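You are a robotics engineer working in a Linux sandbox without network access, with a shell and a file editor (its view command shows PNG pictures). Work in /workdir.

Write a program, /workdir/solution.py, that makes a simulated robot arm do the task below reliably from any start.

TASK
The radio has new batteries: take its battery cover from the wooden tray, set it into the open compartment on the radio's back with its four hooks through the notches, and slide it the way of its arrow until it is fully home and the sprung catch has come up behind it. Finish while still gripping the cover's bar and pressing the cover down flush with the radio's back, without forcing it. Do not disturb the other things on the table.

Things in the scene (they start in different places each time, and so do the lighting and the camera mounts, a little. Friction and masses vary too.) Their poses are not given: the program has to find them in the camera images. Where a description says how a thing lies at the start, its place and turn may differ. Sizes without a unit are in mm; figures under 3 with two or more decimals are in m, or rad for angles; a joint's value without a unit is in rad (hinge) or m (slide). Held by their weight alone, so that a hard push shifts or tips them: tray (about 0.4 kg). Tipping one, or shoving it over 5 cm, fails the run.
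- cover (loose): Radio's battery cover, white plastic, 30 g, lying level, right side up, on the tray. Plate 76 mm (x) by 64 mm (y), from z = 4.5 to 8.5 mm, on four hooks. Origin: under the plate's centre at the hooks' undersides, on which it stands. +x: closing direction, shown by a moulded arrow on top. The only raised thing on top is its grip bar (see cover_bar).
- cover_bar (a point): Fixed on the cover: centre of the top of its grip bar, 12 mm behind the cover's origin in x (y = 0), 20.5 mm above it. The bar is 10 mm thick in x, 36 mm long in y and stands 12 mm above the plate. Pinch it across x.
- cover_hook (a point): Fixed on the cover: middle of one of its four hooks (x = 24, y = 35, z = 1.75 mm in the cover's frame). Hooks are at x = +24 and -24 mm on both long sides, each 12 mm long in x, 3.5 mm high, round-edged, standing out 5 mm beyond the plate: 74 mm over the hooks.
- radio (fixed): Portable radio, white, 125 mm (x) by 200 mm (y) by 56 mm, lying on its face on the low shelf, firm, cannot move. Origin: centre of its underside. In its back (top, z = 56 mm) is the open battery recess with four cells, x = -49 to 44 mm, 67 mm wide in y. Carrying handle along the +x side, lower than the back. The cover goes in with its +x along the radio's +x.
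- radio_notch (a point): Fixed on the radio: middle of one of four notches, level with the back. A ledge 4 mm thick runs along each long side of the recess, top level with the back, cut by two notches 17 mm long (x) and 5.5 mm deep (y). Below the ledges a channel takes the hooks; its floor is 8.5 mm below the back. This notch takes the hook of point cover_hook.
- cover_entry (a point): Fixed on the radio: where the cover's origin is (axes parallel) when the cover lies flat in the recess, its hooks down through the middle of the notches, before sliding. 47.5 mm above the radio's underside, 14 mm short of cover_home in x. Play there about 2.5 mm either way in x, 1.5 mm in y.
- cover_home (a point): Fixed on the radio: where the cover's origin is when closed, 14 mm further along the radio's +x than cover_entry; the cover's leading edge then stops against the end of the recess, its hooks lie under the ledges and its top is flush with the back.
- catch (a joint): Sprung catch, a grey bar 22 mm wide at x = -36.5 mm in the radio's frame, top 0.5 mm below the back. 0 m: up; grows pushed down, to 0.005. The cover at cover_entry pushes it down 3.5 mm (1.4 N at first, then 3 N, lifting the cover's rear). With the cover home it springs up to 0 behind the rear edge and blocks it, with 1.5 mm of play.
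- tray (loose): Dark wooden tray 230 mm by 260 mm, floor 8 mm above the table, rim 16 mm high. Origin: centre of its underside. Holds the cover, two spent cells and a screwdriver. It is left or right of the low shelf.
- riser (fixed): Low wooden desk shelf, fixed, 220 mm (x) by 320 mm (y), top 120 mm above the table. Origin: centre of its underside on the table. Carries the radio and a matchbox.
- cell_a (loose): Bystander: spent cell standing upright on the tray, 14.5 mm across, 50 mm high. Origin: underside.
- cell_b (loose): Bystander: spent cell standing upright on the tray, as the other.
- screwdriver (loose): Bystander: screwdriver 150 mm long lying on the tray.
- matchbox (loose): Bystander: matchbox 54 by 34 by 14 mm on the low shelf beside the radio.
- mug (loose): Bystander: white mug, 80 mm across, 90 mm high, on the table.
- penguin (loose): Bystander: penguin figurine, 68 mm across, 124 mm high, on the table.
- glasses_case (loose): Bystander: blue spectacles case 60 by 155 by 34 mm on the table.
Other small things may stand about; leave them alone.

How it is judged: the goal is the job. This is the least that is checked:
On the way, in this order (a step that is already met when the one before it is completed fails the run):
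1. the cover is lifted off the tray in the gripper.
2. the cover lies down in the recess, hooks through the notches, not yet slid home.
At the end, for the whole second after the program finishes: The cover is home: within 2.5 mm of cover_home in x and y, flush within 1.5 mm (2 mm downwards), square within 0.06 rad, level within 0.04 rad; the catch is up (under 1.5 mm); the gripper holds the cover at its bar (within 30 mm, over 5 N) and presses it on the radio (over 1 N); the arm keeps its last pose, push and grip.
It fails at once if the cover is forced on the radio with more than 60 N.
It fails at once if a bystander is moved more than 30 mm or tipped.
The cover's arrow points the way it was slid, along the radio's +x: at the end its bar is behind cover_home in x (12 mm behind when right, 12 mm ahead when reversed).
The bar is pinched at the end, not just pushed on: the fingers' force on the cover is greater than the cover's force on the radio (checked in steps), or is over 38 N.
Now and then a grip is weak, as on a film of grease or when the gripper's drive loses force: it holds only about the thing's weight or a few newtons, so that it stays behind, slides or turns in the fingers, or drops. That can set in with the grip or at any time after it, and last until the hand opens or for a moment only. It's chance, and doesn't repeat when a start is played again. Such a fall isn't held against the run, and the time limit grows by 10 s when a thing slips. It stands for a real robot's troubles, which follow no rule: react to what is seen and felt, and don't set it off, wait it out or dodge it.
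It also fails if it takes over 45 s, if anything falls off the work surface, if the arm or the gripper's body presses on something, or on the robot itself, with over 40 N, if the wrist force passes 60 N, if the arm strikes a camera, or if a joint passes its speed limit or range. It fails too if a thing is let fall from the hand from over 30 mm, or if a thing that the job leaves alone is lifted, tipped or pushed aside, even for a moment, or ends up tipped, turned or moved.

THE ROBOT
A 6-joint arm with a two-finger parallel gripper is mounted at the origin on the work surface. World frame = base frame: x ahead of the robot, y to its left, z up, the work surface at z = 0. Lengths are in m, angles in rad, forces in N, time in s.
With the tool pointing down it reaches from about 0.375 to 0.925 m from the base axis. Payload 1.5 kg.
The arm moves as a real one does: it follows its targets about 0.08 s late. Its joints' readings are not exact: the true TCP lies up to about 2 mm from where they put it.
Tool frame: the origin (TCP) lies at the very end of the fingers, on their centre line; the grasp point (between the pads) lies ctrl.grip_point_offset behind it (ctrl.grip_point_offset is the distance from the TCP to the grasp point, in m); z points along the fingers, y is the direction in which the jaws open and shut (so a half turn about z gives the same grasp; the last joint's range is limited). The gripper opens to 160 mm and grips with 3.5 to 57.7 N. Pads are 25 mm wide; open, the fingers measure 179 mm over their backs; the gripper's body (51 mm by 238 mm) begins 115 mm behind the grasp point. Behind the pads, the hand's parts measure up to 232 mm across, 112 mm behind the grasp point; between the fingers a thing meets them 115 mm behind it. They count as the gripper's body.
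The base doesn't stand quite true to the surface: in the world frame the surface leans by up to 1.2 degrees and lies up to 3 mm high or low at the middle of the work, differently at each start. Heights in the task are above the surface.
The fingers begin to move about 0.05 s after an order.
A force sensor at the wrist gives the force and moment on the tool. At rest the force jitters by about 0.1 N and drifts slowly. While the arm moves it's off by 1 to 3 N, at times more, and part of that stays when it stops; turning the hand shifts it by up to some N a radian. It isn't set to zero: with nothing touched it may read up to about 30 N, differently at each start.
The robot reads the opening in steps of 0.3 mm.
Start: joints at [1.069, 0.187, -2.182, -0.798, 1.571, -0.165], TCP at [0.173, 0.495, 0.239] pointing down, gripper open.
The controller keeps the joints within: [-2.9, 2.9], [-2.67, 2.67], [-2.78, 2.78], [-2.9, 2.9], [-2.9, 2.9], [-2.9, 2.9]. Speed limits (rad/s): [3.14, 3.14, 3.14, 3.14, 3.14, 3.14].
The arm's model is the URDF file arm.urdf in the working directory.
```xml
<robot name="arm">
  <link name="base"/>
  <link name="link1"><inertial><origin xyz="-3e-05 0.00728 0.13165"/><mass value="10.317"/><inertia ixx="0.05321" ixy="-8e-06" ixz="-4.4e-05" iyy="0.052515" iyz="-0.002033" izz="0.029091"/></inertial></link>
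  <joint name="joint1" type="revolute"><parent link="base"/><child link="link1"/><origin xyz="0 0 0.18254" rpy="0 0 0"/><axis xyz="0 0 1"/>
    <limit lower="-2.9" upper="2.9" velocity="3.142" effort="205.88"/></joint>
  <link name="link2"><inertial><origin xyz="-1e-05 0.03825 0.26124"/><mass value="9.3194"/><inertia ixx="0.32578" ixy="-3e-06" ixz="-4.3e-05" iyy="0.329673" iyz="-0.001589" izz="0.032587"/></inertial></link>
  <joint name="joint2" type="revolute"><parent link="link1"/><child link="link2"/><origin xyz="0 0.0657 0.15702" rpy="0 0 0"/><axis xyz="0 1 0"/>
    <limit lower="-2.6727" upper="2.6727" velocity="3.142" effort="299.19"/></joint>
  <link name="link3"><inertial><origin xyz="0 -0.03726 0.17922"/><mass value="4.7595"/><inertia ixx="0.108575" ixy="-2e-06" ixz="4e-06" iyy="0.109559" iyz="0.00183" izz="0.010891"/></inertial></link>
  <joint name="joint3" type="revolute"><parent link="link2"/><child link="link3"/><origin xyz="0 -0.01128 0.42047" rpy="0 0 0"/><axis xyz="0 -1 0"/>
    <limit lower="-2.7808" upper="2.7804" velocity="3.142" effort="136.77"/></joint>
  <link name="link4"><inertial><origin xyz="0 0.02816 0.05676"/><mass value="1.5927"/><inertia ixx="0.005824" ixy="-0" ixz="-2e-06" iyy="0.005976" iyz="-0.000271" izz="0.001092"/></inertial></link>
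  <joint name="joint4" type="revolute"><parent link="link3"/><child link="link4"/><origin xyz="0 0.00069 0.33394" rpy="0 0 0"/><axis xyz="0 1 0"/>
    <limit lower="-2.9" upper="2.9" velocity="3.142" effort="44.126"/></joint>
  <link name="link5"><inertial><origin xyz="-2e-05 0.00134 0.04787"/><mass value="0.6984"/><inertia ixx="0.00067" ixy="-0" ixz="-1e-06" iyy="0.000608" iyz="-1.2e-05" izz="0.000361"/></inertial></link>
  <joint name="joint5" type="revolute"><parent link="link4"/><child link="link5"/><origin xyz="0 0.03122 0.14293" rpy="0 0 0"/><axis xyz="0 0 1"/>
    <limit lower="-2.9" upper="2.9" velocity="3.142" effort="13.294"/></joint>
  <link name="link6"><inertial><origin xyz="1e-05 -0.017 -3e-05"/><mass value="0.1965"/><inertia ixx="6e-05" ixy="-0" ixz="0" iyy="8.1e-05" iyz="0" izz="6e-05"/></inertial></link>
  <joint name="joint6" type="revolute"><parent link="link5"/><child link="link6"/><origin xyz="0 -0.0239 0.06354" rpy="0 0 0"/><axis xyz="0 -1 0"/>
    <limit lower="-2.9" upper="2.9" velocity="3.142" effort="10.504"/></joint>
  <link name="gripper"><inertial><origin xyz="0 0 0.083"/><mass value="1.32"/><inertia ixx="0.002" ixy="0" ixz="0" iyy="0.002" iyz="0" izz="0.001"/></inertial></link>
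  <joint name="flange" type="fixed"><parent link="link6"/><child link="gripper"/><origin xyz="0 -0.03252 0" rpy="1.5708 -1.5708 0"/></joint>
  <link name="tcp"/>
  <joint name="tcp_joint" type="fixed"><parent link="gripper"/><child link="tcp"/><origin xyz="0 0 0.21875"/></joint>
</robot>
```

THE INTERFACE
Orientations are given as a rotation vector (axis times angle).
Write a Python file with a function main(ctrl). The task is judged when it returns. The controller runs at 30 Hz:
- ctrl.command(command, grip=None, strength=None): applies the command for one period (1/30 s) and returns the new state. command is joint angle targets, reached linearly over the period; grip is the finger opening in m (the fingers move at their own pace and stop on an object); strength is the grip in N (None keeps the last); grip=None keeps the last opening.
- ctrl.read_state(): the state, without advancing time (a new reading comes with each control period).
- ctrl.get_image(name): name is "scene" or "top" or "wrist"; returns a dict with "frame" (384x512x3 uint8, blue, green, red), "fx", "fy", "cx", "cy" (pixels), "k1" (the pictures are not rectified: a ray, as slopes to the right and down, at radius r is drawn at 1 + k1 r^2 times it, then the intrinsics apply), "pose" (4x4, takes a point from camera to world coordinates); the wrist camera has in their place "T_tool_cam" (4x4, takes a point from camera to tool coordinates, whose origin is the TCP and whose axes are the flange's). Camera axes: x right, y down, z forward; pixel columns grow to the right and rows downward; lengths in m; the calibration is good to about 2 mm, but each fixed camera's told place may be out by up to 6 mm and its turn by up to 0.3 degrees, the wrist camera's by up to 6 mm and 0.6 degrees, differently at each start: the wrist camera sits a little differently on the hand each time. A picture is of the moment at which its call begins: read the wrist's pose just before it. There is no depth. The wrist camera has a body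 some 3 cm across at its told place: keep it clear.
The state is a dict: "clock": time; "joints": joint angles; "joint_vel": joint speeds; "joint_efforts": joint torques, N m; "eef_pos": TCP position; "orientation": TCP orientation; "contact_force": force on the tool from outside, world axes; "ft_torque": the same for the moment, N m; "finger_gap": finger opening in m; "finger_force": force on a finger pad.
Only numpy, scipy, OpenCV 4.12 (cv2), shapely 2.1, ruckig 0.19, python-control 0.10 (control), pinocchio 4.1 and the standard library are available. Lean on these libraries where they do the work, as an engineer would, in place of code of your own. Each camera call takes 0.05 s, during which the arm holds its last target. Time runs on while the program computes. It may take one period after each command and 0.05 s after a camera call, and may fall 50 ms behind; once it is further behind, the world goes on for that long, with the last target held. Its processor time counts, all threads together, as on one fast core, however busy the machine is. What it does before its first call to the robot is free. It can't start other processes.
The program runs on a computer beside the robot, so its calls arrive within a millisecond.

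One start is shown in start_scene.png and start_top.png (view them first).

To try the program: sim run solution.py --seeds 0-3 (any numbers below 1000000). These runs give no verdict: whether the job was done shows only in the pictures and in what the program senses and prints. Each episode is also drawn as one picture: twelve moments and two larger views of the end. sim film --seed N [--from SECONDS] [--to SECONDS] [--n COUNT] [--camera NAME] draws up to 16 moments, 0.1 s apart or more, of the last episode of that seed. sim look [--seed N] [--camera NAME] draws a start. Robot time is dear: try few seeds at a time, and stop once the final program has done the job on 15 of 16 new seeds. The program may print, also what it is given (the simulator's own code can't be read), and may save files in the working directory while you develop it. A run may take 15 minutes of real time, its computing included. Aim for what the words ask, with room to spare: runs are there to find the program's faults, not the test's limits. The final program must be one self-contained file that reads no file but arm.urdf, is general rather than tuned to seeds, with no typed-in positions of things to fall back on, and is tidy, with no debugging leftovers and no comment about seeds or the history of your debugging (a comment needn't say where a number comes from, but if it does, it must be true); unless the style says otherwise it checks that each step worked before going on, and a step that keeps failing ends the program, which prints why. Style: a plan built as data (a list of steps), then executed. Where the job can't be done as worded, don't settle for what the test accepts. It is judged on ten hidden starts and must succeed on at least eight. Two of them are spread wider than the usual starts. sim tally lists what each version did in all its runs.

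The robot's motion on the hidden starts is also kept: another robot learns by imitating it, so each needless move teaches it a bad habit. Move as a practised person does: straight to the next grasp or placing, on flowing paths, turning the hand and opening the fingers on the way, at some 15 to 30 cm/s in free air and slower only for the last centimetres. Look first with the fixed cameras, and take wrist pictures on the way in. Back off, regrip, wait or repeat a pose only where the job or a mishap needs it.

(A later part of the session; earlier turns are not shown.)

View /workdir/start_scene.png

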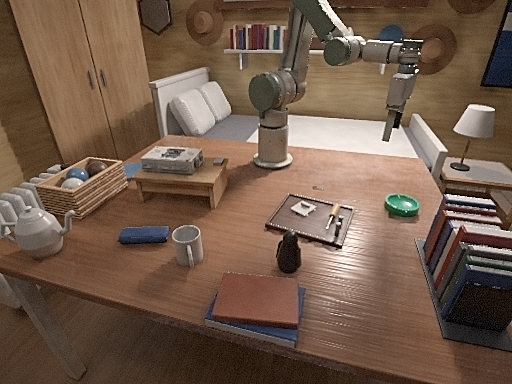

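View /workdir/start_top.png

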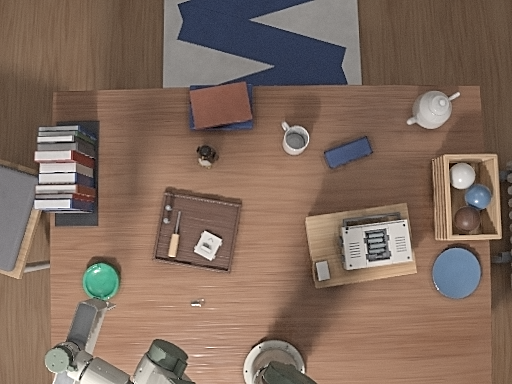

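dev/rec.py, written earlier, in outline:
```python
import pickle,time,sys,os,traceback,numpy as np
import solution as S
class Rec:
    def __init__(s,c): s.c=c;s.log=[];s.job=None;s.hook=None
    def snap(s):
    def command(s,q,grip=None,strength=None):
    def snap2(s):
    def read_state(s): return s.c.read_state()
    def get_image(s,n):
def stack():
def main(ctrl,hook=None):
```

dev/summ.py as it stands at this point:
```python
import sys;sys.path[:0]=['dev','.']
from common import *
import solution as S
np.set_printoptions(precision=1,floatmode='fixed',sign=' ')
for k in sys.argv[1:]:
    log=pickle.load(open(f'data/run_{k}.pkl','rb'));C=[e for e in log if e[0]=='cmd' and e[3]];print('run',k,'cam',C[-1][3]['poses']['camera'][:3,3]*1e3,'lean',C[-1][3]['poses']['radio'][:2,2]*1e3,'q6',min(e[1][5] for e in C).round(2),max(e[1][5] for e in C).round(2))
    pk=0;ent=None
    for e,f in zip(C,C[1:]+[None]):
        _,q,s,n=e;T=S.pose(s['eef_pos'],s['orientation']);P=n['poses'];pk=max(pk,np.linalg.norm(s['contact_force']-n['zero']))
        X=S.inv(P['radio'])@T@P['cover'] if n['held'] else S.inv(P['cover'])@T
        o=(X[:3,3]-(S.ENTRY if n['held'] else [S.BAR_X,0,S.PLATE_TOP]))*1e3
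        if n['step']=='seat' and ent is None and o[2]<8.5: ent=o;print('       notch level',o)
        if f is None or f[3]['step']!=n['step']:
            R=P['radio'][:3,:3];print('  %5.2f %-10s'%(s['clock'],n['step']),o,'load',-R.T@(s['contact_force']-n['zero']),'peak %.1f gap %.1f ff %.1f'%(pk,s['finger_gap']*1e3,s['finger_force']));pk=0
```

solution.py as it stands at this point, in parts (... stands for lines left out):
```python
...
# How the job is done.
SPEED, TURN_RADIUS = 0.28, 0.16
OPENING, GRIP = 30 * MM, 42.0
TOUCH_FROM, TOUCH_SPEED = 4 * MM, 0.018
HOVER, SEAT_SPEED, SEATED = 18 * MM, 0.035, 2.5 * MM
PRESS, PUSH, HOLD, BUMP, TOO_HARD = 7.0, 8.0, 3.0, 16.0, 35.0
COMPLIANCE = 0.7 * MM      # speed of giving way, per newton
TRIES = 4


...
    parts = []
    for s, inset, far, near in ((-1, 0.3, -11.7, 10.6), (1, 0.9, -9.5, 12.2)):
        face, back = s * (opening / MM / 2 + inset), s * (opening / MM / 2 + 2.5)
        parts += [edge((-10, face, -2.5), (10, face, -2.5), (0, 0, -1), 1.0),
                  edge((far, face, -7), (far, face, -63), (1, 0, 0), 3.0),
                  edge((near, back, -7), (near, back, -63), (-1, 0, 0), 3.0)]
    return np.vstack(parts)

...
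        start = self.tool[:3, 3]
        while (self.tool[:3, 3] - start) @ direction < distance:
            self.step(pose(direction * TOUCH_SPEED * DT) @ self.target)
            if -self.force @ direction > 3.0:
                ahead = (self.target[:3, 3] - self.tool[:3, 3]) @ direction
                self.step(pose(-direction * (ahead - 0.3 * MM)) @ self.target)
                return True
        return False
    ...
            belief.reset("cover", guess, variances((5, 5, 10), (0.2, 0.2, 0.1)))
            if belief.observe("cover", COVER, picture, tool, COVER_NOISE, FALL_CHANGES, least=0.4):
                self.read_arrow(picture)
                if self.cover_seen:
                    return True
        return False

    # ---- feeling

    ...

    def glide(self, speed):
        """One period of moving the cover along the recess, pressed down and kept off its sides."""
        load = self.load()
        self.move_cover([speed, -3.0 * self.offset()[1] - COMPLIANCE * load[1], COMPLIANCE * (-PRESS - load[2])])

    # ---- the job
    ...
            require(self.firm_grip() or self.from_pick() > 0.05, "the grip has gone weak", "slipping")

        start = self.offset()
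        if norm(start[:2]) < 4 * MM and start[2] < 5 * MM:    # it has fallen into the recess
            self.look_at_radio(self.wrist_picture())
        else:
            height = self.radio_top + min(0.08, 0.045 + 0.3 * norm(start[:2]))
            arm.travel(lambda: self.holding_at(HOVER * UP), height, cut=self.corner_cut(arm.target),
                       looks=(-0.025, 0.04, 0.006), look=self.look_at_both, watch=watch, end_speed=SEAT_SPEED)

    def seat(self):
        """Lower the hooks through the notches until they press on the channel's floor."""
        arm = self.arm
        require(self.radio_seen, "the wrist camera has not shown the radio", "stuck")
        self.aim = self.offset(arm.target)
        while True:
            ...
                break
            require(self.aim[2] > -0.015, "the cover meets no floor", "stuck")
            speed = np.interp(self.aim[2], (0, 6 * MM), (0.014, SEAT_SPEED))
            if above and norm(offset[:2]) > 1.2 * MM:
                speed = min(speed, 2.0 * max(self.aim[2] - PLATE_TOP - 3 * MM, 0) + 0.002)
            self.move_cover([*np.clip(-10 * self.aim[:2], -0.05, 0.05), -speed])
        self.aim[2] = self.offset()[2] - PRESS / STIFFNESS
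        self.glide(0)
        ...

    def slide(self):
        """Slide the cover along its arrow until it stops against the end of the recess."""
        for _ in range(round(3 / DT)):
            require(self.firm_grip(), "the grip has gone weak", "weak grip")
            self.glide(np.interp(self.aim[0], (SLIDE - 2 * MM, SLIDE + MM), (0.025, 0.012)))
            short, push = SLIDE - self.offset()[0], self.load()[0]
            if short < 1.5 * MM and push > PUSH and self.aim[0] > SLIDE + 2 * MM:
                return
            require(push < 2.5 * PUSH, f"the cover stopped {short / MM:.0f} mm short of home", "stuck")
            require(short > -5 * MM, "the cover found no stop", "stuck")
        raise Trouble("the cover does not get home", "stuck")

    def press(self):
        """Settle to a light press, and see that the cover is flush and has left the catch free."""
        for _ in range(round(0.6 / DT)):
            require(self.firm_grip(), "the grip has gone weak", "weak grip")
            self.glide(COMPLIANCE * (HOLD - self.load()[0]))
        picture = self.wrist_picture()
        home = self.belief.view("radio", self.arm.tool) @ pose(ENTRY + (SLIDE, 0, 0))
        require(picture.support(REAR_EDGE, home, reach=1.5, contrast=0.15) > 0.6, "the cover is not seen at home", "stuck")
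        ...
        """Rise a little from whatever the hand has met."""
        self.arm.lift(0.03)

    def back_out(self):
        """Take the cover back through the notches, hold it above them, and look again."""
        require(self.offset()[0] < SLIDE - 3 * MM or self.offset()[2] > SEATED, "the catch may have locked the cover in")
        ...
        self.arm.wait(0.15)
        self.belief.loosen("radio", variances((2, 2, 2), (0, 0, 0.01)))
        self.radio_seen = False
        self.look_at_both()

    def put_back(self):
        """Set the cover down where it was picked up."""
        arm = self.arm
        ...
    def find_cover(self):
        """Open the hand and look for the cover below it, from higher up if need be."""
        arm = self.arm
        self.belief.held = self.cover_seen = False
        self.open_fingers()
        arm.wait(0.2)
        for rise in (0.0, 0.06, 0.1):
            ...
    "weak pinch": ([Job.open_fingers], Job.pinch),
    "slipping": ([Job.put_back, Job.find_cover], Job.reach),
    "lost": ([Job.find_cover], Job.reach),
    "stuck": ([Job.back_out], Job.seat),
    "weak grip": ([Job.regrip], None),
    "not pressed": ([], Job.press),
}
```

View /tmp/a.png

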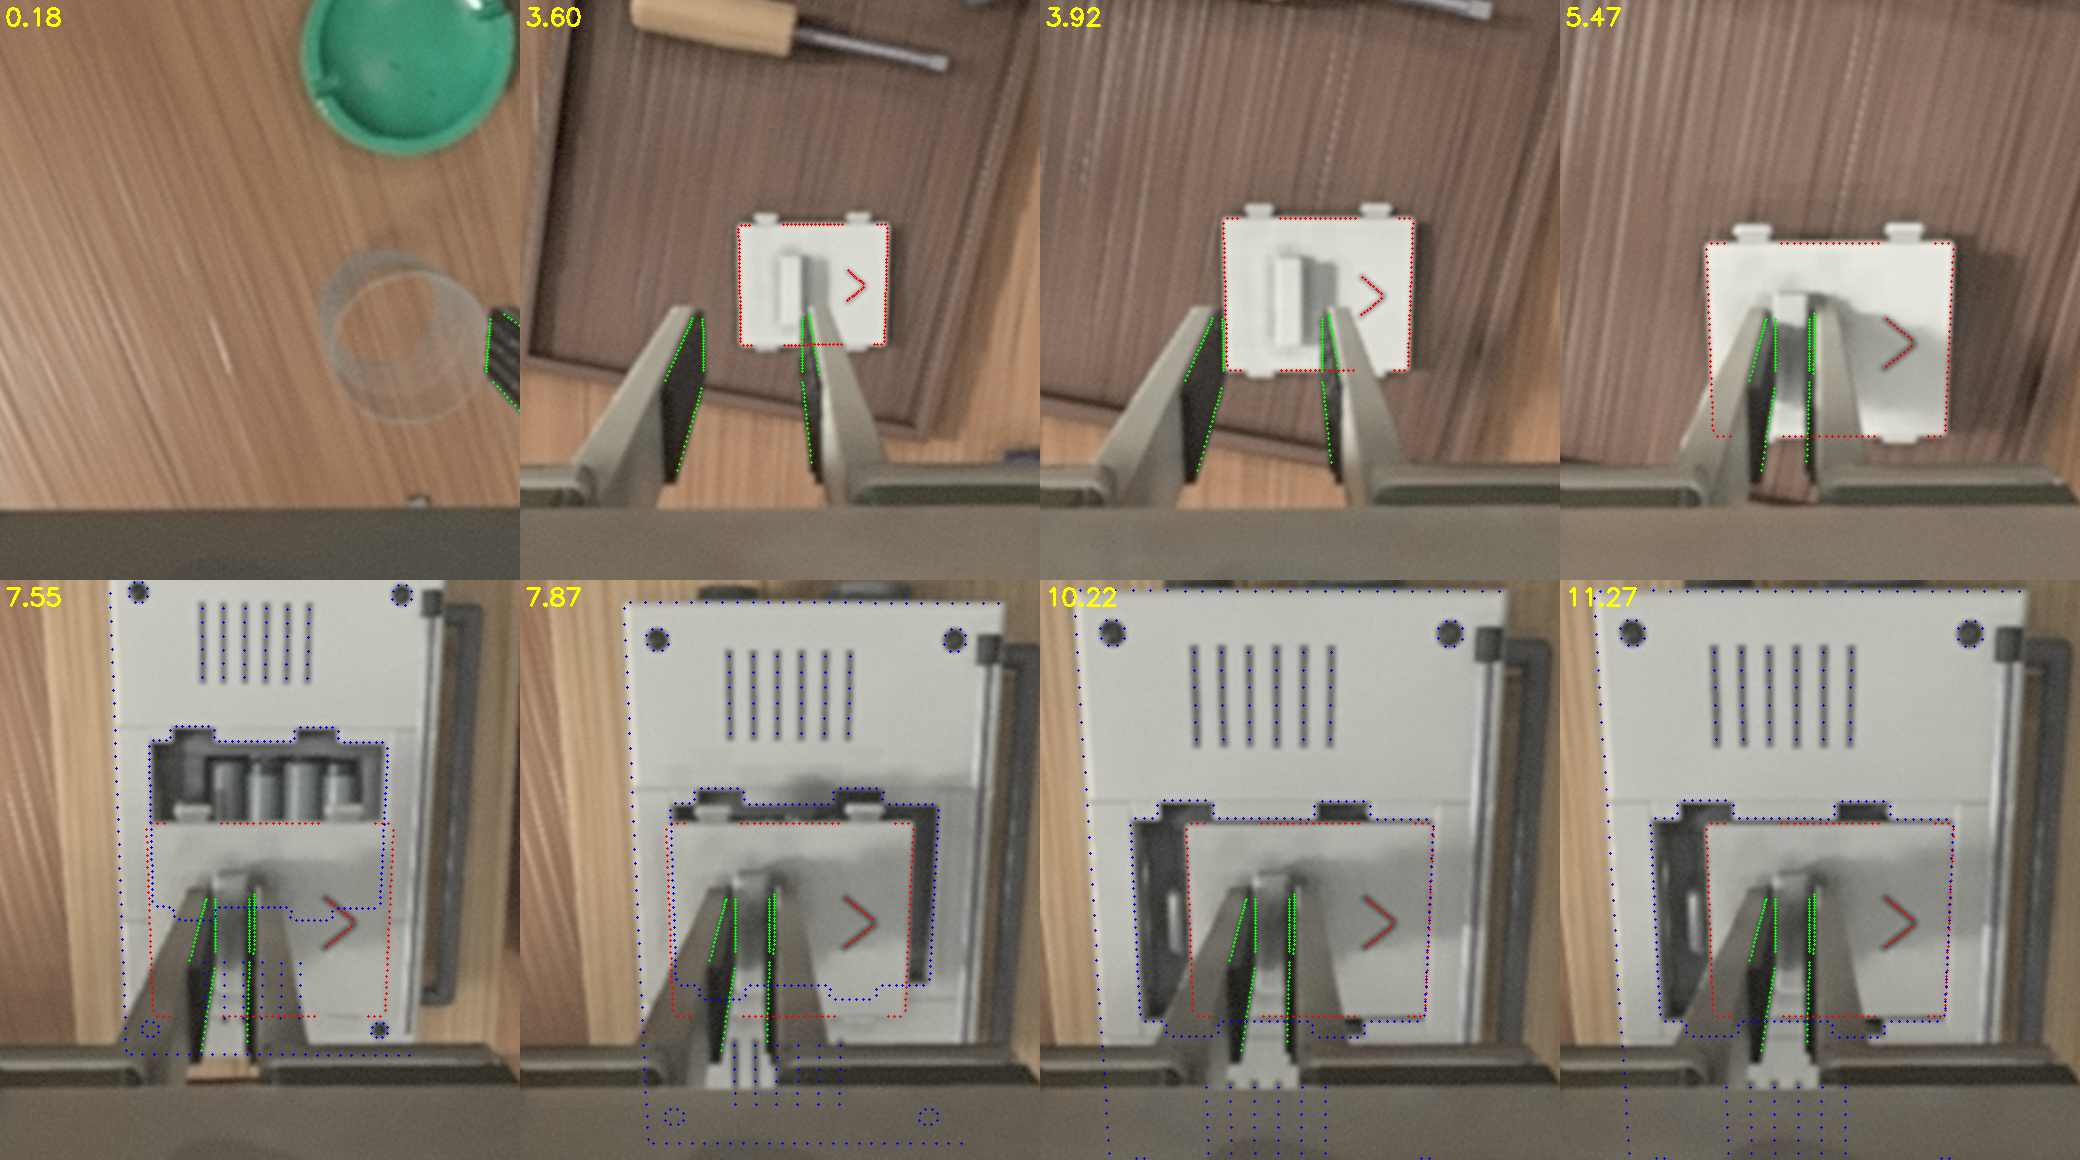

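```bash
cd /workdir; python3 - <<'E'
s=open('solution.py').read()
def rep(a,b):
    global s
    assert s.count(a)==1,a
    s=s.replace(a,b)
rep("face, -2.5), (10, face, -2.5)","face, -1.6), (10, face, -1.6)")
rep("(far, face, -7), (far, face, -63)","(far, face, -6), (far, face, -62)")
rep("(near, back, -7), (near, back, -63)","(near, back, -6), (near, back, -62)")
rep("4 * MM, 0.018","3 * MM, 0.012")
rep("18 * MM, 0.035, 2.5","22 * MM, 0.04, 2.5")
rep("7.0, 8.0, 3.0, 16.0","7.0, 6.0, 4.0, 16.0")
rep("COMPLIANCE = 0.7 * MM      # speed of giving way, per newton\n","""# Speed of giving way, per newton. The arm is far stiffer once the cover is against the stop.
GIVE, GIVE_AT_STOP = 0.6 * MM, 0.2 * MM
""")
rep("if -self.force @ direction > 3.0:","if -self.force @ direction > 2.5:")
rep("(ahead - 0.3 * MM)","(ahead - 0.2 * MM)")
rep('''        load = self.load()
        self.move_cover([speed, -3.0 * self.offset()[1] - COMPLIANCE * load[1], COMPLIANCE * (-PRESS - load[2])])''','''        load = self.load()
        self.move_cover([speed, -1.5 * self.offset()[1] - GIVE * load[1], GIVE * (-PRESS - load[2])])''')
rep('''            if above and norm(offset[:2]) > 1.2 * MM:
                speed = min(speed, 2.0 * max(self.aim[2] - PLATE_TOP - 3 * MM, 0) + 0.002)
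''','''            if above and norm(offset[:2]) > 2.5 * MM:    # not yet over the notches
                speed /= 3
''')
rep('''        for _ in range(round(3 / DT)):
            require(self.firm_grip(), "the grip has gone weak", "weak grip")
            self.glide(np.interp(self.aim[0], (SLIDE - 2 * MM, SLIDE + MM), (0.025, 0.012)))
            short, push = SLIDE - self.offset()[0], self.load()[0]
            if short < 1.5 * MM and push > PUSH and self.aim[0] > SLIDE + 2 * MM:
                return
            require(push < 2.5 * PUSH, f"the cover stopped {short / MM:.0f} mm short of home", "stuck")
''','''        places = deque(maxlen=3)
        for _ in range(round(4 / DT)):
            require(self.firm_grip(), "the grip has gone weak", "weak grip")
            self.glide(np.interp(SLIDE - self.offset()[0], (1.5 * MM, 5 * MM), (0.005, 0.025)))
            short, push = SLIDE - self.offset()[0], self.load()[0]
            places.append(short)
            if short < MM and push > PUSH and np.ptp(places) < 0.12 * MM or short < 2 * MM and push > 2.5 * PUSH:
                return
            require(push < 3 * PUSH, f"the cover stopped {short / MM:.0f} mm short of home", "stuck")
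''')
rep('''        for _ in range(round(0.6 / DT)):
            require(self.firm_grip(), "the grip has gone weak", "weak grip")
            self.glide(COMPLIANCE * (HOLD - self.load()[0]))
''','''        for _ in range(round(0.5 / DT)):
            require(self.firm_grip(), "the grip has gone weak", "weak grip")
            self.move_cover(GIVE_AT_STOP * ((HOLD, 0, -PRESS) - self.load()))
''')
open('solution.py','w').write(s)
E
cat > dev/mk.py <<'E'
import sys
name,body=sys.argv[1],sys.argv[2]
open(f'dev/f_{name}.py','w').write(f'''import sys;sys.path.insert(0,'/workdir/dev')
import rec,numpy as np
S=rec.S
M={{}}
def once(key,cond,n):
    if cond and key not in M: M[key]=n;print('inject',key)
    if M.get(key,0)>0: M[key]-=1;return True
def hook(r,grip,strength):
    j=r.job;step=rec.stack()
    off=j.offset() if j.belief.held else None
{body}
    return grip,strength
def main(ctrl): rec.main(ctrl,hook)
''')
E
python3 dev/mk.py a "    if once('behind',step=='carry' and j.from_pick()>.002,3): grip=.013
    if once('weakslide',step=='slide' and off[0]>.005,8): strength=3.5"
python3 dev/mk.py b "    if once('drop',step=='carry' and j.from_pick()>.24,4): grip=.016"
python3 dev/mk.py c "    if once('drop',step=='carry' and np.linalg.norm(off[:2])<.06,4): grip=.016"
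sim run dev/f_a.py --seeds 5; sim run dev/f_b.py --seeds 6; sim run dev/f_c.py --seeds 7;  python3 dev/summ.py 4 5 6
```

```text
seed 5: ran (14.3 s, 0.12 s of it while the program computed)
  peaks (forces smoothed over 0.04 s; joint_speed as a share of its limit): {'wrist_N': 13.19, 'joint_speed': 0.4}
  printed:
    inject behind
    3.5 s, carry: the grip has gone weak.
    3.7 s, put_back: the cover has left the fingers.
    inject weakslide
    10.3 s, slide: the grip has gone weak.
    11.9 s: the cover is home, pinched and pressed down with 11.3 N.
    data/run_4.pkl
seed 5 drawn, picture: /workdir/pics/film_8_5.png
1 run
seed 6: ran (16.91 s, 0.42 s of it while the program computed)
  peaks (forces smoothed over 0.04 s; joint_speed as a share of its limit): {'wrist_N': 14.92, 'joint_speed': 0.5}
  printed:
    inject drop
    6.3 s, carry: the cover has left the fingers.
    14.5 s: the cover is home, pinched and pressed down with 8.9 N.
    data/run_5.pkl
seed 6 drawn, picture: /workdir/pics/film_9_6.png
1 run
seed 7: ran (14.48 s, 0.28 s of it while the program computed)
  peaks (forces smoothed over 0.04 s; joint_speed as a share of its limit): {'wrist_N': 14.44, 'joint_speed': 0.29}
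  printed:
    inject drop
    6.4 s, carry: the cover is askew in the fingers.
    6.7 s, put_back: the cover has left the fingers.
    12.1 s: the cover is home, pinched and pressed down with 10.5 N.
    data/run_6.pkl
seed 7 drawn, picture: /workdir/pics/film_10_7.png
1 run
run 4 cam [  63.1    6.1 -200.7] lean [  0.8 -14.0] q6 -2.37 -0.17
   3.02 reach      [ 1.0  0.2  0.6] load [ 1.8  1.8 -7.9] peak 9.5 gap 30.0 ff 3.7
   3.22 pinch      [ 0.9  0.5  0.7] load [-0.5 -0.4 -2.2] peak 11.4 gap 9.9 ff 42.5
   3.52 carry      [ -50.5  639.8 -154.2] load [ 0.2 -0.2  1.8] peak 2.5 gap 10.6 ff 0.0
   3.68            [ -47.7  642.1 -133.1] load [-0.4 -0.8 -1.9] peak 2.1 gap 4.4 ff 0.0
   3.72 put_back   [ -47.6  642.1 -131.5] load [-0.2 -0.3 -1.3] peak 1.3 gap 2.0 ff 0.0
   4.15 find_cover [290.0 402.9 -44.1] load [ 0.1  0.2 -0.1] peak 0.8 gap 30.0 ff 0.0
   5.18 reach      [ 0.4  0.4  0.2] load [ 1.6  1.6 -7.3] peak 7.7 gap 30.0 ff 3.2
   5.38 pinch      [ 0.6  0.5  0.3] load [-0.7 -0.1 -2.9] peak 10.2 gap 9.9 ff 42.8
   9.10 carry      [-3.1  2.3 22.6] load [ 1.5 -0.5  1.9] peak 7.6 gap 9.5 ff 42.4
       notch level [-0.3 -0.2  8.1]
   9.97 seat       [ 0.8 -0.8 -0.6] load [ 1.2 -1.3 -6.1] peak 6.3 gap 9.5 ff 42.3
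  10.30 slide      [ 6.6 -0.6 -0.8] load [ 2.2 -0.2 -6.4] peak 10.0 gap 9.9 ff 11.6
  10.70 regrip     [ 8.4 -0.9 -0.8] load [ 1.0  1.5 -6.8] peak 11.5 gap 9.9 ff 47.9
  11.40 slide      [13.9 -0.5 -0.9] load [  6.2  -1.2 -10.9] peak 12.7 gap 9.5 ff 49.5
  11.90 press      [13.9 -0.5 -0.9] load [  6.4  -0.5 -11.3] peak 13.3 gap 9.5 ff 49.7
  12.95            [13.9 -0.5 -0.9] load [  6.0  -0.3 -10.6] peak 12.3 gap 9.5 ff 49.6
run 5 cam [  67.6    5.6 -194.3] lean [ 16.1   0.1] q6 -2.17 -0.17
   4.53 reach      [ 0.7 -0.5  0.1] load [ 2.6 -0.7 -9.2] peak 9.6 gap 30.0 ff 4.3
   4.72 pinch      [ 0.9 -0.5  0.3] load [-0.7  0.2 -2.3] peak 13.2 gap 9.9 ff 42.6
   6.34 carry      [  92.1 -226.2   79.1] load [ 0.4 -0.8  0.1] peak 7.9 gap 3.1 ff 0.0
   6.58            [  76.4 -190.0   78.6] load [ 0.1 -1.1  0.4] peak 3.6 gap 0.3 ff 0.0
   7.01 find_cover [  39.8  417.1 -257.7] load [-0.0 -0.3  0.4] peak 0.9 gap 30.0 ff 0.0
   9.43 reach      [ 1.6 -0.1  0.7] load [ 2.3  1.0 -8.5] peak 10.2 gap 30.0 ff 4.0
   9.62 pinch      [ 0.7 -0.0  0.8] load [ 0.2  0.4 -2.8] peak 13.2 gap 9.9 ff 42.1
  12.11 carry      [-4.8 -2.5 21.8] load [ 0.6  1.5  2.1] peak 8.4 gap 9.5 ff 42.0
       notch level [-0.2 -0.1  7.5]
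  12.97 seat       [ 1.0  0.6  0.1] load [ 1.6  1.7 -7.0] peak 7.4 gap 9.5 ff 42.0
  14.01 slide      [14.4  0.3 -0.1] load [  6.7   2.0 -12.1] peak 14.0 gap 9.5 ff 42.0
  14.51 press      [14.3  0.2 -0.1] load [ 4.4 -0.2 -8.9] peak 15.6 gap 9.5 ff 42.0
  15.56            [14.3  0.2 -0.1] load [ 4.3 -0.2 -8.7] peak 9.7 gap 9.5 ff 42.0
run 6 cam [  66.8    9.6 -197.7] lean [ -8.5 -10.0] q6 -1.98 -0.17
   3.76 reach      [ 0.8  0.2 -0.4] load [ 1.4  0.7 -4.3] peak 8.2 gap 30.0 ff 1.9
   3.96 pinch      [ 0.6  0.5 -0.4] load [ 0.7  0.2 -3.5] peak 7.3 gap 9.9 ff 43.9
   6.38 carry      [  0.5  26.8  64.5] load [-0.1  0.4 -0.4] peak 7.4 gap 15.3 ff 0.0
   6.62            [-1.4  0.6 49.9] load [-0.5  1.4  0.2] peak 4.3 gap 0.3 ff 0.0
   6.66 put_back   [-1.7 -0.3 48.4] load [-0.4 -0.4  0.3] peak 0.6 gap 0.3 ff 0.0
   7.09 find_cover [-197.8  444.4 -222.7] load [-0.1  0.1 -0.0] peak 1.2 gap 30.0 ff 0.0
   8.70 reach      [ 0.4 -0.3 -1.1] load [ 0.7  0.3 -4.1] peak 4.1 gap 30.0 ff 1.7
   8.90 pinch      [ 0.3 -0.2 -1.3] load [ 0.1  0.6 -4.5] peak 4.6 gap 9.9 ff 42.7
   9.92 carry      [  0.4   1.2  24.9] load [ 0.2 -0.2 -0.1] peak 5.3 gap 9.5 ff 42.2
       notch level [ 0.3 -0.0  7.7]
  10.65 seat       [ 1.1 -0.3  0.4] load [ 1.5 -0.7 -7.0] peak 7.2 gap 9.5 ff 42.1
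  11.58 slide      [13.9 -0.4  0.1] load [  6.3  -0.1 -11.8] peak 13.4 gap 9.5 ff 43.8
  12.08 press      [13.9 -0.4  0.1] load [  5.0   0.6 -10.5] peak 14.8 gap 9.5 ff 43.6
  13.13            [13.9 -0.4  0.1] load [ 4.2  0.8 -9.8] peak 10.7 gap 9.5 ff 43.4
```

```bash
cd /workdir; python3 dev/show.py 5 >/dev/null; cp /tmp/a.png /tmp/b.png; python3 dev/show.py 6 >/dev/null
```

View /tmp/a.png

View /workdir/pics/film_9_6.png

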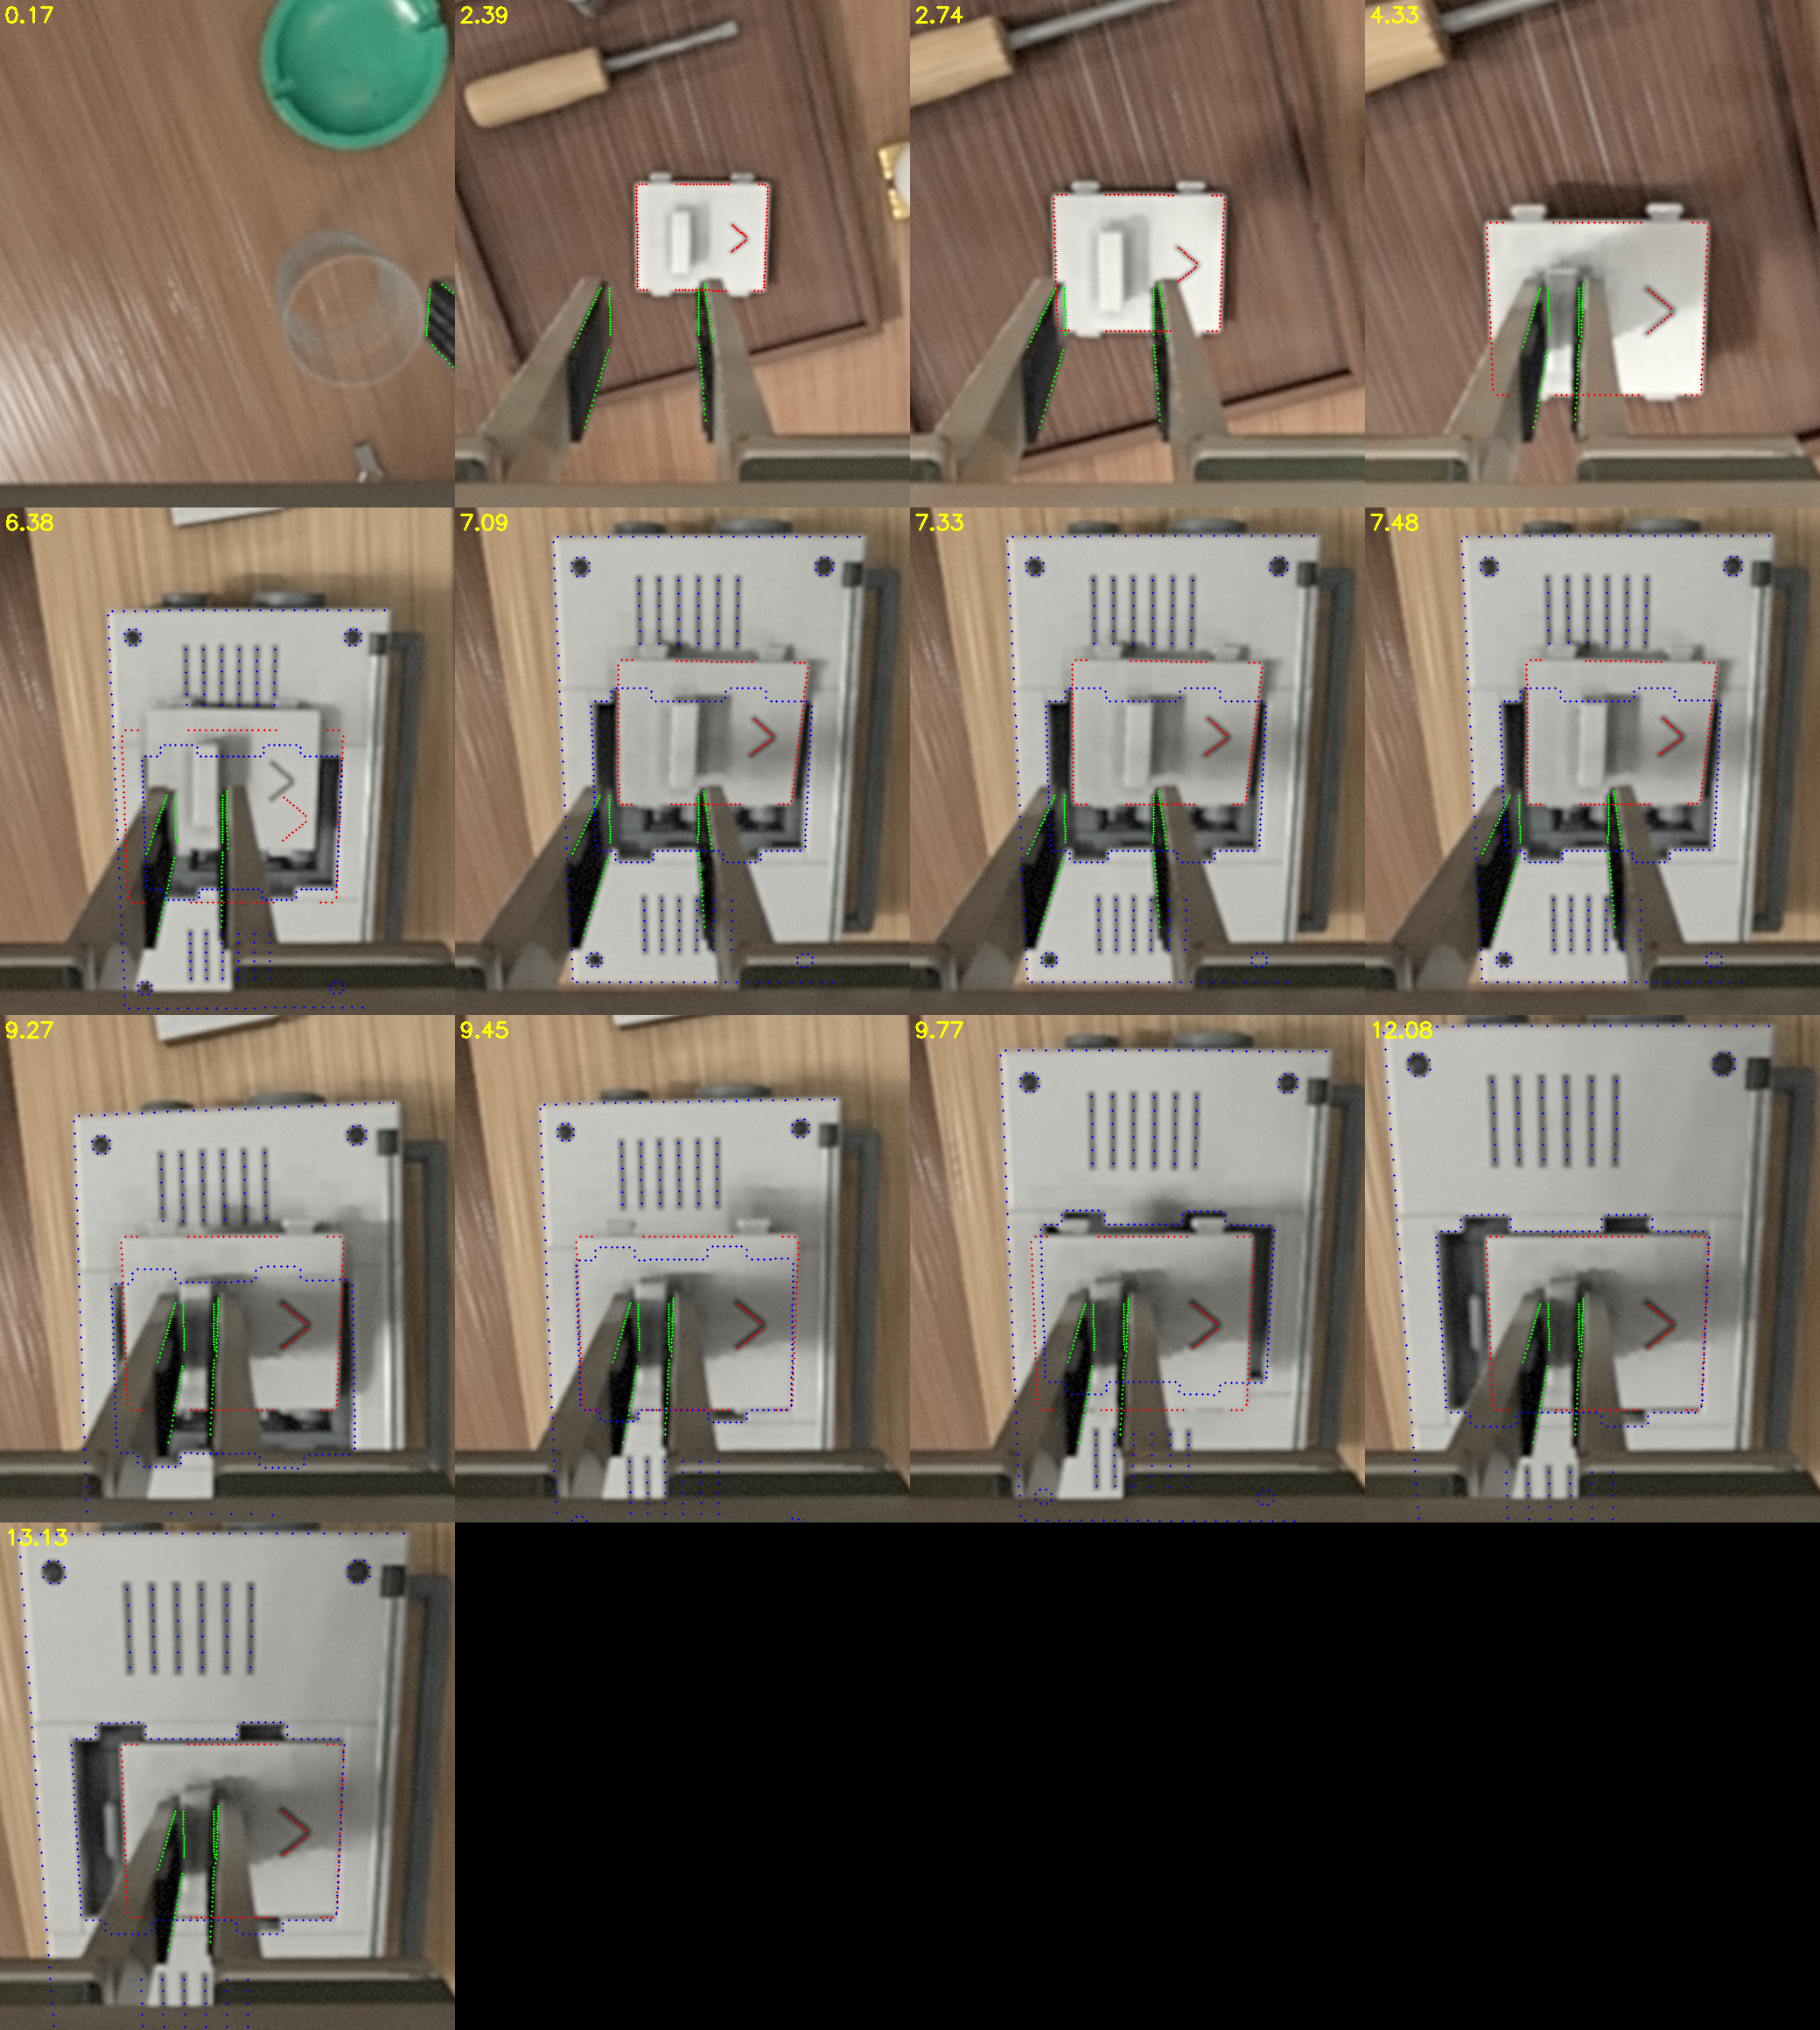

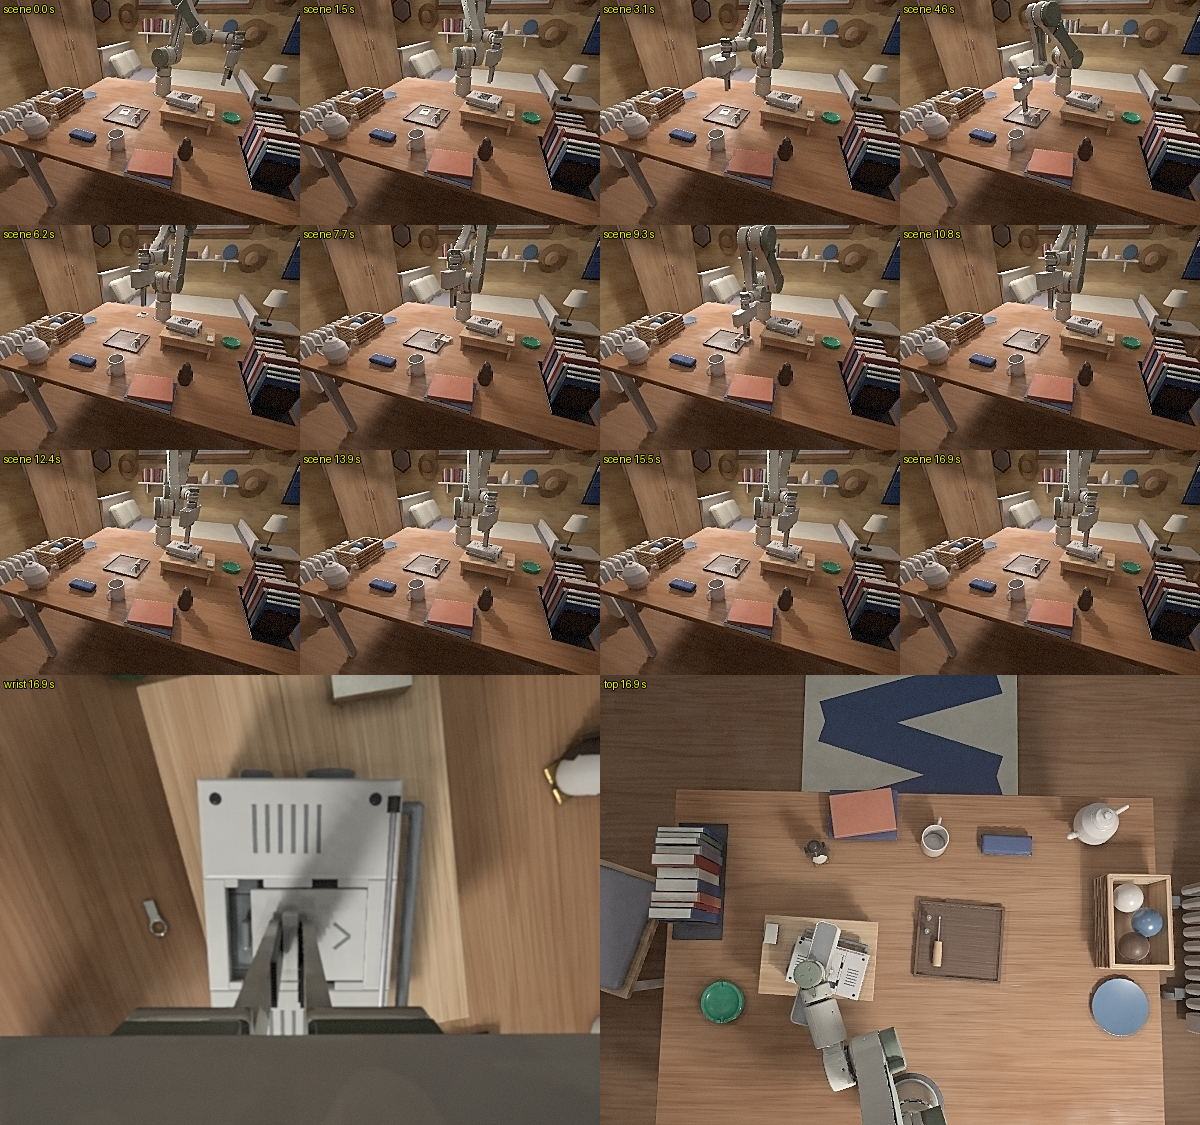

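```bash
cd /workdir; python3 - <<'E'
s=open('solution.py').read()
def rep(a,b):
    global s
    assert s.count(a)==1,a
    s=s.replace(a,b)
a,b=s.index("    def back_out(self):"),s.index("    def put_back(self):")
s=s[:a]+'''    def look_again(self):
        """Look for the radio from higher up."""
        self.arm.lift(0.02)
        self.look_at_both()
        self.aim = self.offset(self.arm.target)

    def let_go(self):
        """Leave the cover lying on the radio, where it can settle flat, and rise clear of its bar."""
        self.arm.step(self.arm.tool)
        self.open_fingers()
        self.arm.lift(0.04)

'''+s[b:]
rep('''        self.look_at_both()
        self.aim = self.offset(self.arm.target)
''','''        self.look_at_both()
''')
rep('"the wrist camera has not shown the radio", "stuck")','"the wrist camera has not shown the radio", "radio unseen")')
rep('''    "stuck": ([Job.back_out], Job.seat),
''','''    "radio unseen": ([Job.look_again], Job.seat),
    "stuck": ([Job.let_go, Job.find_cover], Job.reach),
''')
rep('''        if norm(start[:2]) < 4 * MM and start[2] < 5 * MM:    # it has fallen into the recess
            self.look_at_radio(self.wrist_picture())
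        else:
            height = self.radio_top + min(0.08, 0.045 + 0.3 * norm(start[:2]))
            arm.travel(lambda: self.holding_at(HOVER * UP), height, cut=self.corner_cut(arm.target),
                       looks=(-0.025, 0.04, 0.006), look=self.look_at_both, watch=watch, end_speed=SEAT_SPEED)
''','''        if -4 * MM < start[0] < SLIDE + 2 * MM and abs(start[1]) < 2.5 * MM and start[2] < 3.5 * MM:
            return    # after a mishap it already lies in the recess
        height = self.radio_top + min(0.08, 0.045 + 0.3 * norm(start[:2]))
        arm.travel(lambda: self.holding_at(HOVER * UP), height, cut=self.corner_cut(arm.target),
                   looks=(-0.025, 0.04, 0.006), look=self.look_at_both, watch=watch, end_speed=SEAT_SPEED)
''')
rep('''                if self.cover_seen:
                    return True
''','''                if self.cover_seen:
                    self.look_at_radio(picture)
                    return True
''')
rep('''        self.belief.held = self.cover_seen = False
''','''        self.belief.held = self.cover_seen = self.radio_seen = False
        self.belief.loosen("radio", variances((2, 2, 1), (0, 0, 0.01)))
''')
rep('''            self.move_cover([*np.clip(-10 * self.aim[:2], -0.05, 0.05), -speed])''','''            steer = np.clip(-10 * self.aim[:2], -0.05, 0.05) if offset[2] > PLATE_TOP else (0, 0)
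            self.move_cover([*steer, -speed])''')
open('solution.py','w').write(s)
E
python3 dev/mk.py d "    if once('drop',step=='seat' and off[2]<.016,5): grip=.016"
cat >> dev/f_d.py <<'E'
sv=S.Job.survey
def survey(self):
    sv(self);self.belief.turn_round('cover')
S.PLAN[0]=survey
E
python3 dev/mk.py e "    if once('bias',step=='seat',1): j.belief.poses['radio']=j.radio@S.pose((0.001,.0045,0))"
python3 dev/mk.py f "    if once('drop',step=='carry' and np.linalg.norm(off[:2])<.125,4): grip=.016"
cat >> dev/f_f.py <<'E'
g=S.Job.grasp
S.Job.grasp=lambda self,c,side:(setattr(self,'side',-1),g(self,c,-1))[1]
E
sim run dev/f_d.py --seeds 8; sim run dev/f_e.py --seeds 9; sim run dev/f_f.py --seeds 25;  python3 dev/summ.py 7 8 9
```

```text
seed 8: ran (13.72 s, 0.12 s of it while the program computed)
  peaks (forces smoothed over 0.04 s; joint_speed as a share of its limit): {'wrist_N': 13.13, 'joint_speed': 0.35}
  printed:
    3.8 s, reach: the cover's arrow points the other way.
    inject drop
    11.3 s: the cover is home, pinched and pressed down with 10.4 N.
    data/run_7.pkl
seed 8 drawn, picture: /workdir/pics/film_11_8.png
1 run
seed 9: ran (14.52 s, 0.3 s of it while the program computed)
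  peaks (forces smoothed over 0.04 s; joint_speed as a share of its limit): {'wrist_N': 16.55, 'joint_speed': 0.36}
  printed:
    The cover has shifted in the fingers; allowing for it.
    inject bias
    7.5 s, seat: the hooks did not go down through the notches.
    12.1 s: the cover is home, pinched and pressed down with 11.2 N.
    data/run_8.pkl
seed 9 drawn, picture: /workdir/pics/film_12_9.png
1 run
seed 25: ran (17.14 s, 0.42 s of it while the program computed)
  peaks (forces smoothed over 0.04 s; joint_speed as a share of its limit): {'wrist_N': 14.87, 'joint_speed': 0.42}
  printed:
    inject drop
    8.3 s, carry: the cover has left the fingers.
    14.7 s: the cover is home, pinched and pressed down with 9.1 N.
    data/run_9.pkl
seed 25 drawn, picture: /workdir/pics/film_13_25.png
1 run
run 7 cam [  68.2    9.8 -197.9] lean [ 5.0  1.3] q6 -2.61 -0.17
   3.82 reach      [  2.8 -14.5 138.6] load [-0.8  0.6  0.6] peak 2.2 gap 30.0 ff 0.0
   4.13            [16.4 -3.5 80.7] load [ 0.6 -0.6  2.9] peak 8.0 gap 30.0 ff 0.0
   5.60 reach      [ 0.3 -0.7  0.0] load [ 1.0 -1.0 -4.9] peak 6.3 gap 30.0 ff 2.2
   5.80 pinch      [ 0.6 -0.7  0.1] load [-0.5 -0.0 -2.6] peak 7.2 gap 9.9 ff 42.2
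   9.15 carry      [-1.0 -0.5 23.2] load [ 0.8  0.6  0.1] peak 6.9 gap 9.5 ff 42.2
       notch level [ 0.2 -0.1  7.7]
   9.78 seat       [ 1.3  0.0  2.1] load [ 0.8  0.6 -6.3] peak 6.4 gap 9.5 ff 41.5
  10.82 slide      [ 14.3   0.7   0.8] load [ 6.7 -0.1 -9.0] peak 11.2 gap 9.5 ff 41.9
  11.32 press      [ 14.3   0.8   0.7] load [  7.8   0.1 -10.4] peak 13.4 gap 9.5 ff 41.9
  12.37            [ 14.3   0.8   0.7] load [  7.8   0.1 -10.4] peak 13.1 gap 9.5 ff 41.9
run 8 cam [  67.8    6.2 -196.8] lean [ 7.1  6.7] q6 -2.21 -0.17
   3.53 reach      [ 1.1 -0.1  0.2] load [ 2.0  1.0 -8.0] peak 8.9 gap 30.0 ff 3.7
   3.73 pinch      [ 1.1  0.2  0.3] load [-1.0 -0.1 -2.0] peak 11.4 gap 9.9 ff 42.2
   6.88 carry      [-2.3  1.2 22.6] load [ 1.1  0.1  0.2] peak 7.7 gap 9.5 ff 42.0
       notch level [ 0.4 -1.4  7.5]
   7.52 seat       [ 1.8 -2.0  6.7] load [  4.9  -1.1 -16.1] peak 16.8 gap 9.5 ff 42.0
   7.65            [-0.1 -1.2  8.1] load [-1.5  4.6  2.3] peak 16.9 gap 9.5 ff 42.0
   8.65 let_go     [-0.2 -1.4 48.4] load [ 0.2 -0.4  0.0] peak 5.6 gap 30.0 ff 0.0
   8.85 find_cover [-290.9  431.8 -267.1] load [-0.2 -0.1  0.1] peak 0.7 gap 30.0 ff 0.0
  10.35 reach      [ 0.2 -0.7 -1.1] load [ 0.6  0.5 -2.7] peak 2.8 gap 30.0 ff 1.3
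  10.55 pinch      [ 1.0 -0.6 -0.4] load [-1.4  2.0 -3.7] peak 7.4 gap 9.9 ff 42.0
  10.75 seat       [ 2.5  0.9  0.5] load [  3.3  -0.9 -10.7] peak 11.3 gap 9.9 ff 43.1
  11.62 slide      [ 14.1   0.7   0.3] load [  6.9  -2.3 -11.9] peak 15.0 gap 9.9 ff 42.7
  12.12 press      [ 14.1   0.7   0.3] load [  6.4  -1.7 -11.2] peak 14.6 gap 9.9 ff 42.6
  13.17            [ 14.1   0.7   0.3] load [  5.5  -1.0 -10.2] peak 11.7 gap 9.9 ff 42.5
run 9 cam [  69.8   10.6 -198.6] lean [ 17.1   6.3] q6 -0.21 2.15
   5.35 reach      [ 0.5 -0.4 -1.0] load [ 1.2 -1.1 -6.2] peak 8.7 gap 30.0 ff 2.9
   5.55 pinch      [ 0.7 -0.6 -0.9] load [-0.5  0.2 -2.6] peak 8.8 gap 9.9 ff 42.6
   8.33 carry      [  8.5 -48.1  70.2] load [-0.5 -1.0 -0.3] peak 8.8 gap 3.1 ff 0.0
   8.53            [  1.8 -23.3  60.7] load [ 0.6 -0.9  0.8] peak 2.2 gap 0.3 ff 0.0
   8.97 find_cover [-260.3 -369.8 -236.8] load [ 0.0  0.2 -0.0] peak 1.0 gap 30.0 ff 0.0
  10.86 reach      [ 1.2  0.3  0.2] load [ 1.2  0.8 -6.9] peak 8.0 gap 30.0 ff 2.9
  11.06 pinch      [ 0.5  0.1  0.3] load [-0.6 -0.0 -2.9] peak 10.3 gap 9.9 ff 42.2
  12.38 carry      [-2.2 -0.5 22.6] load [ 0.7  0.4  0.6] peak 7.6 gap 9.9 ff 42.1
       notch level [-0.0  0.1  7.5]
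  13.21 seat       [ 1.0  0.6 -0.9] load [ 1.3  1.0 -6.2] peak 6.4 gap 9.9 ff 42.8
  14.24 slide      [14.4  0.4 -1.0] load [  6.6   1.2 -12.0] peak 13.7 gap 9.9 ff 43.1
  14.74 press      [14.4  0.4 -1.0] load [ 4.5 -0.5 -9.1] peak 15.3 gap 9.9 ff 42.8
  15.79            [14.4  0.4 -1.0] load [ 4.3 -0.6 -8.8] peak 9.9 gap 9.9 ff 42.8
```

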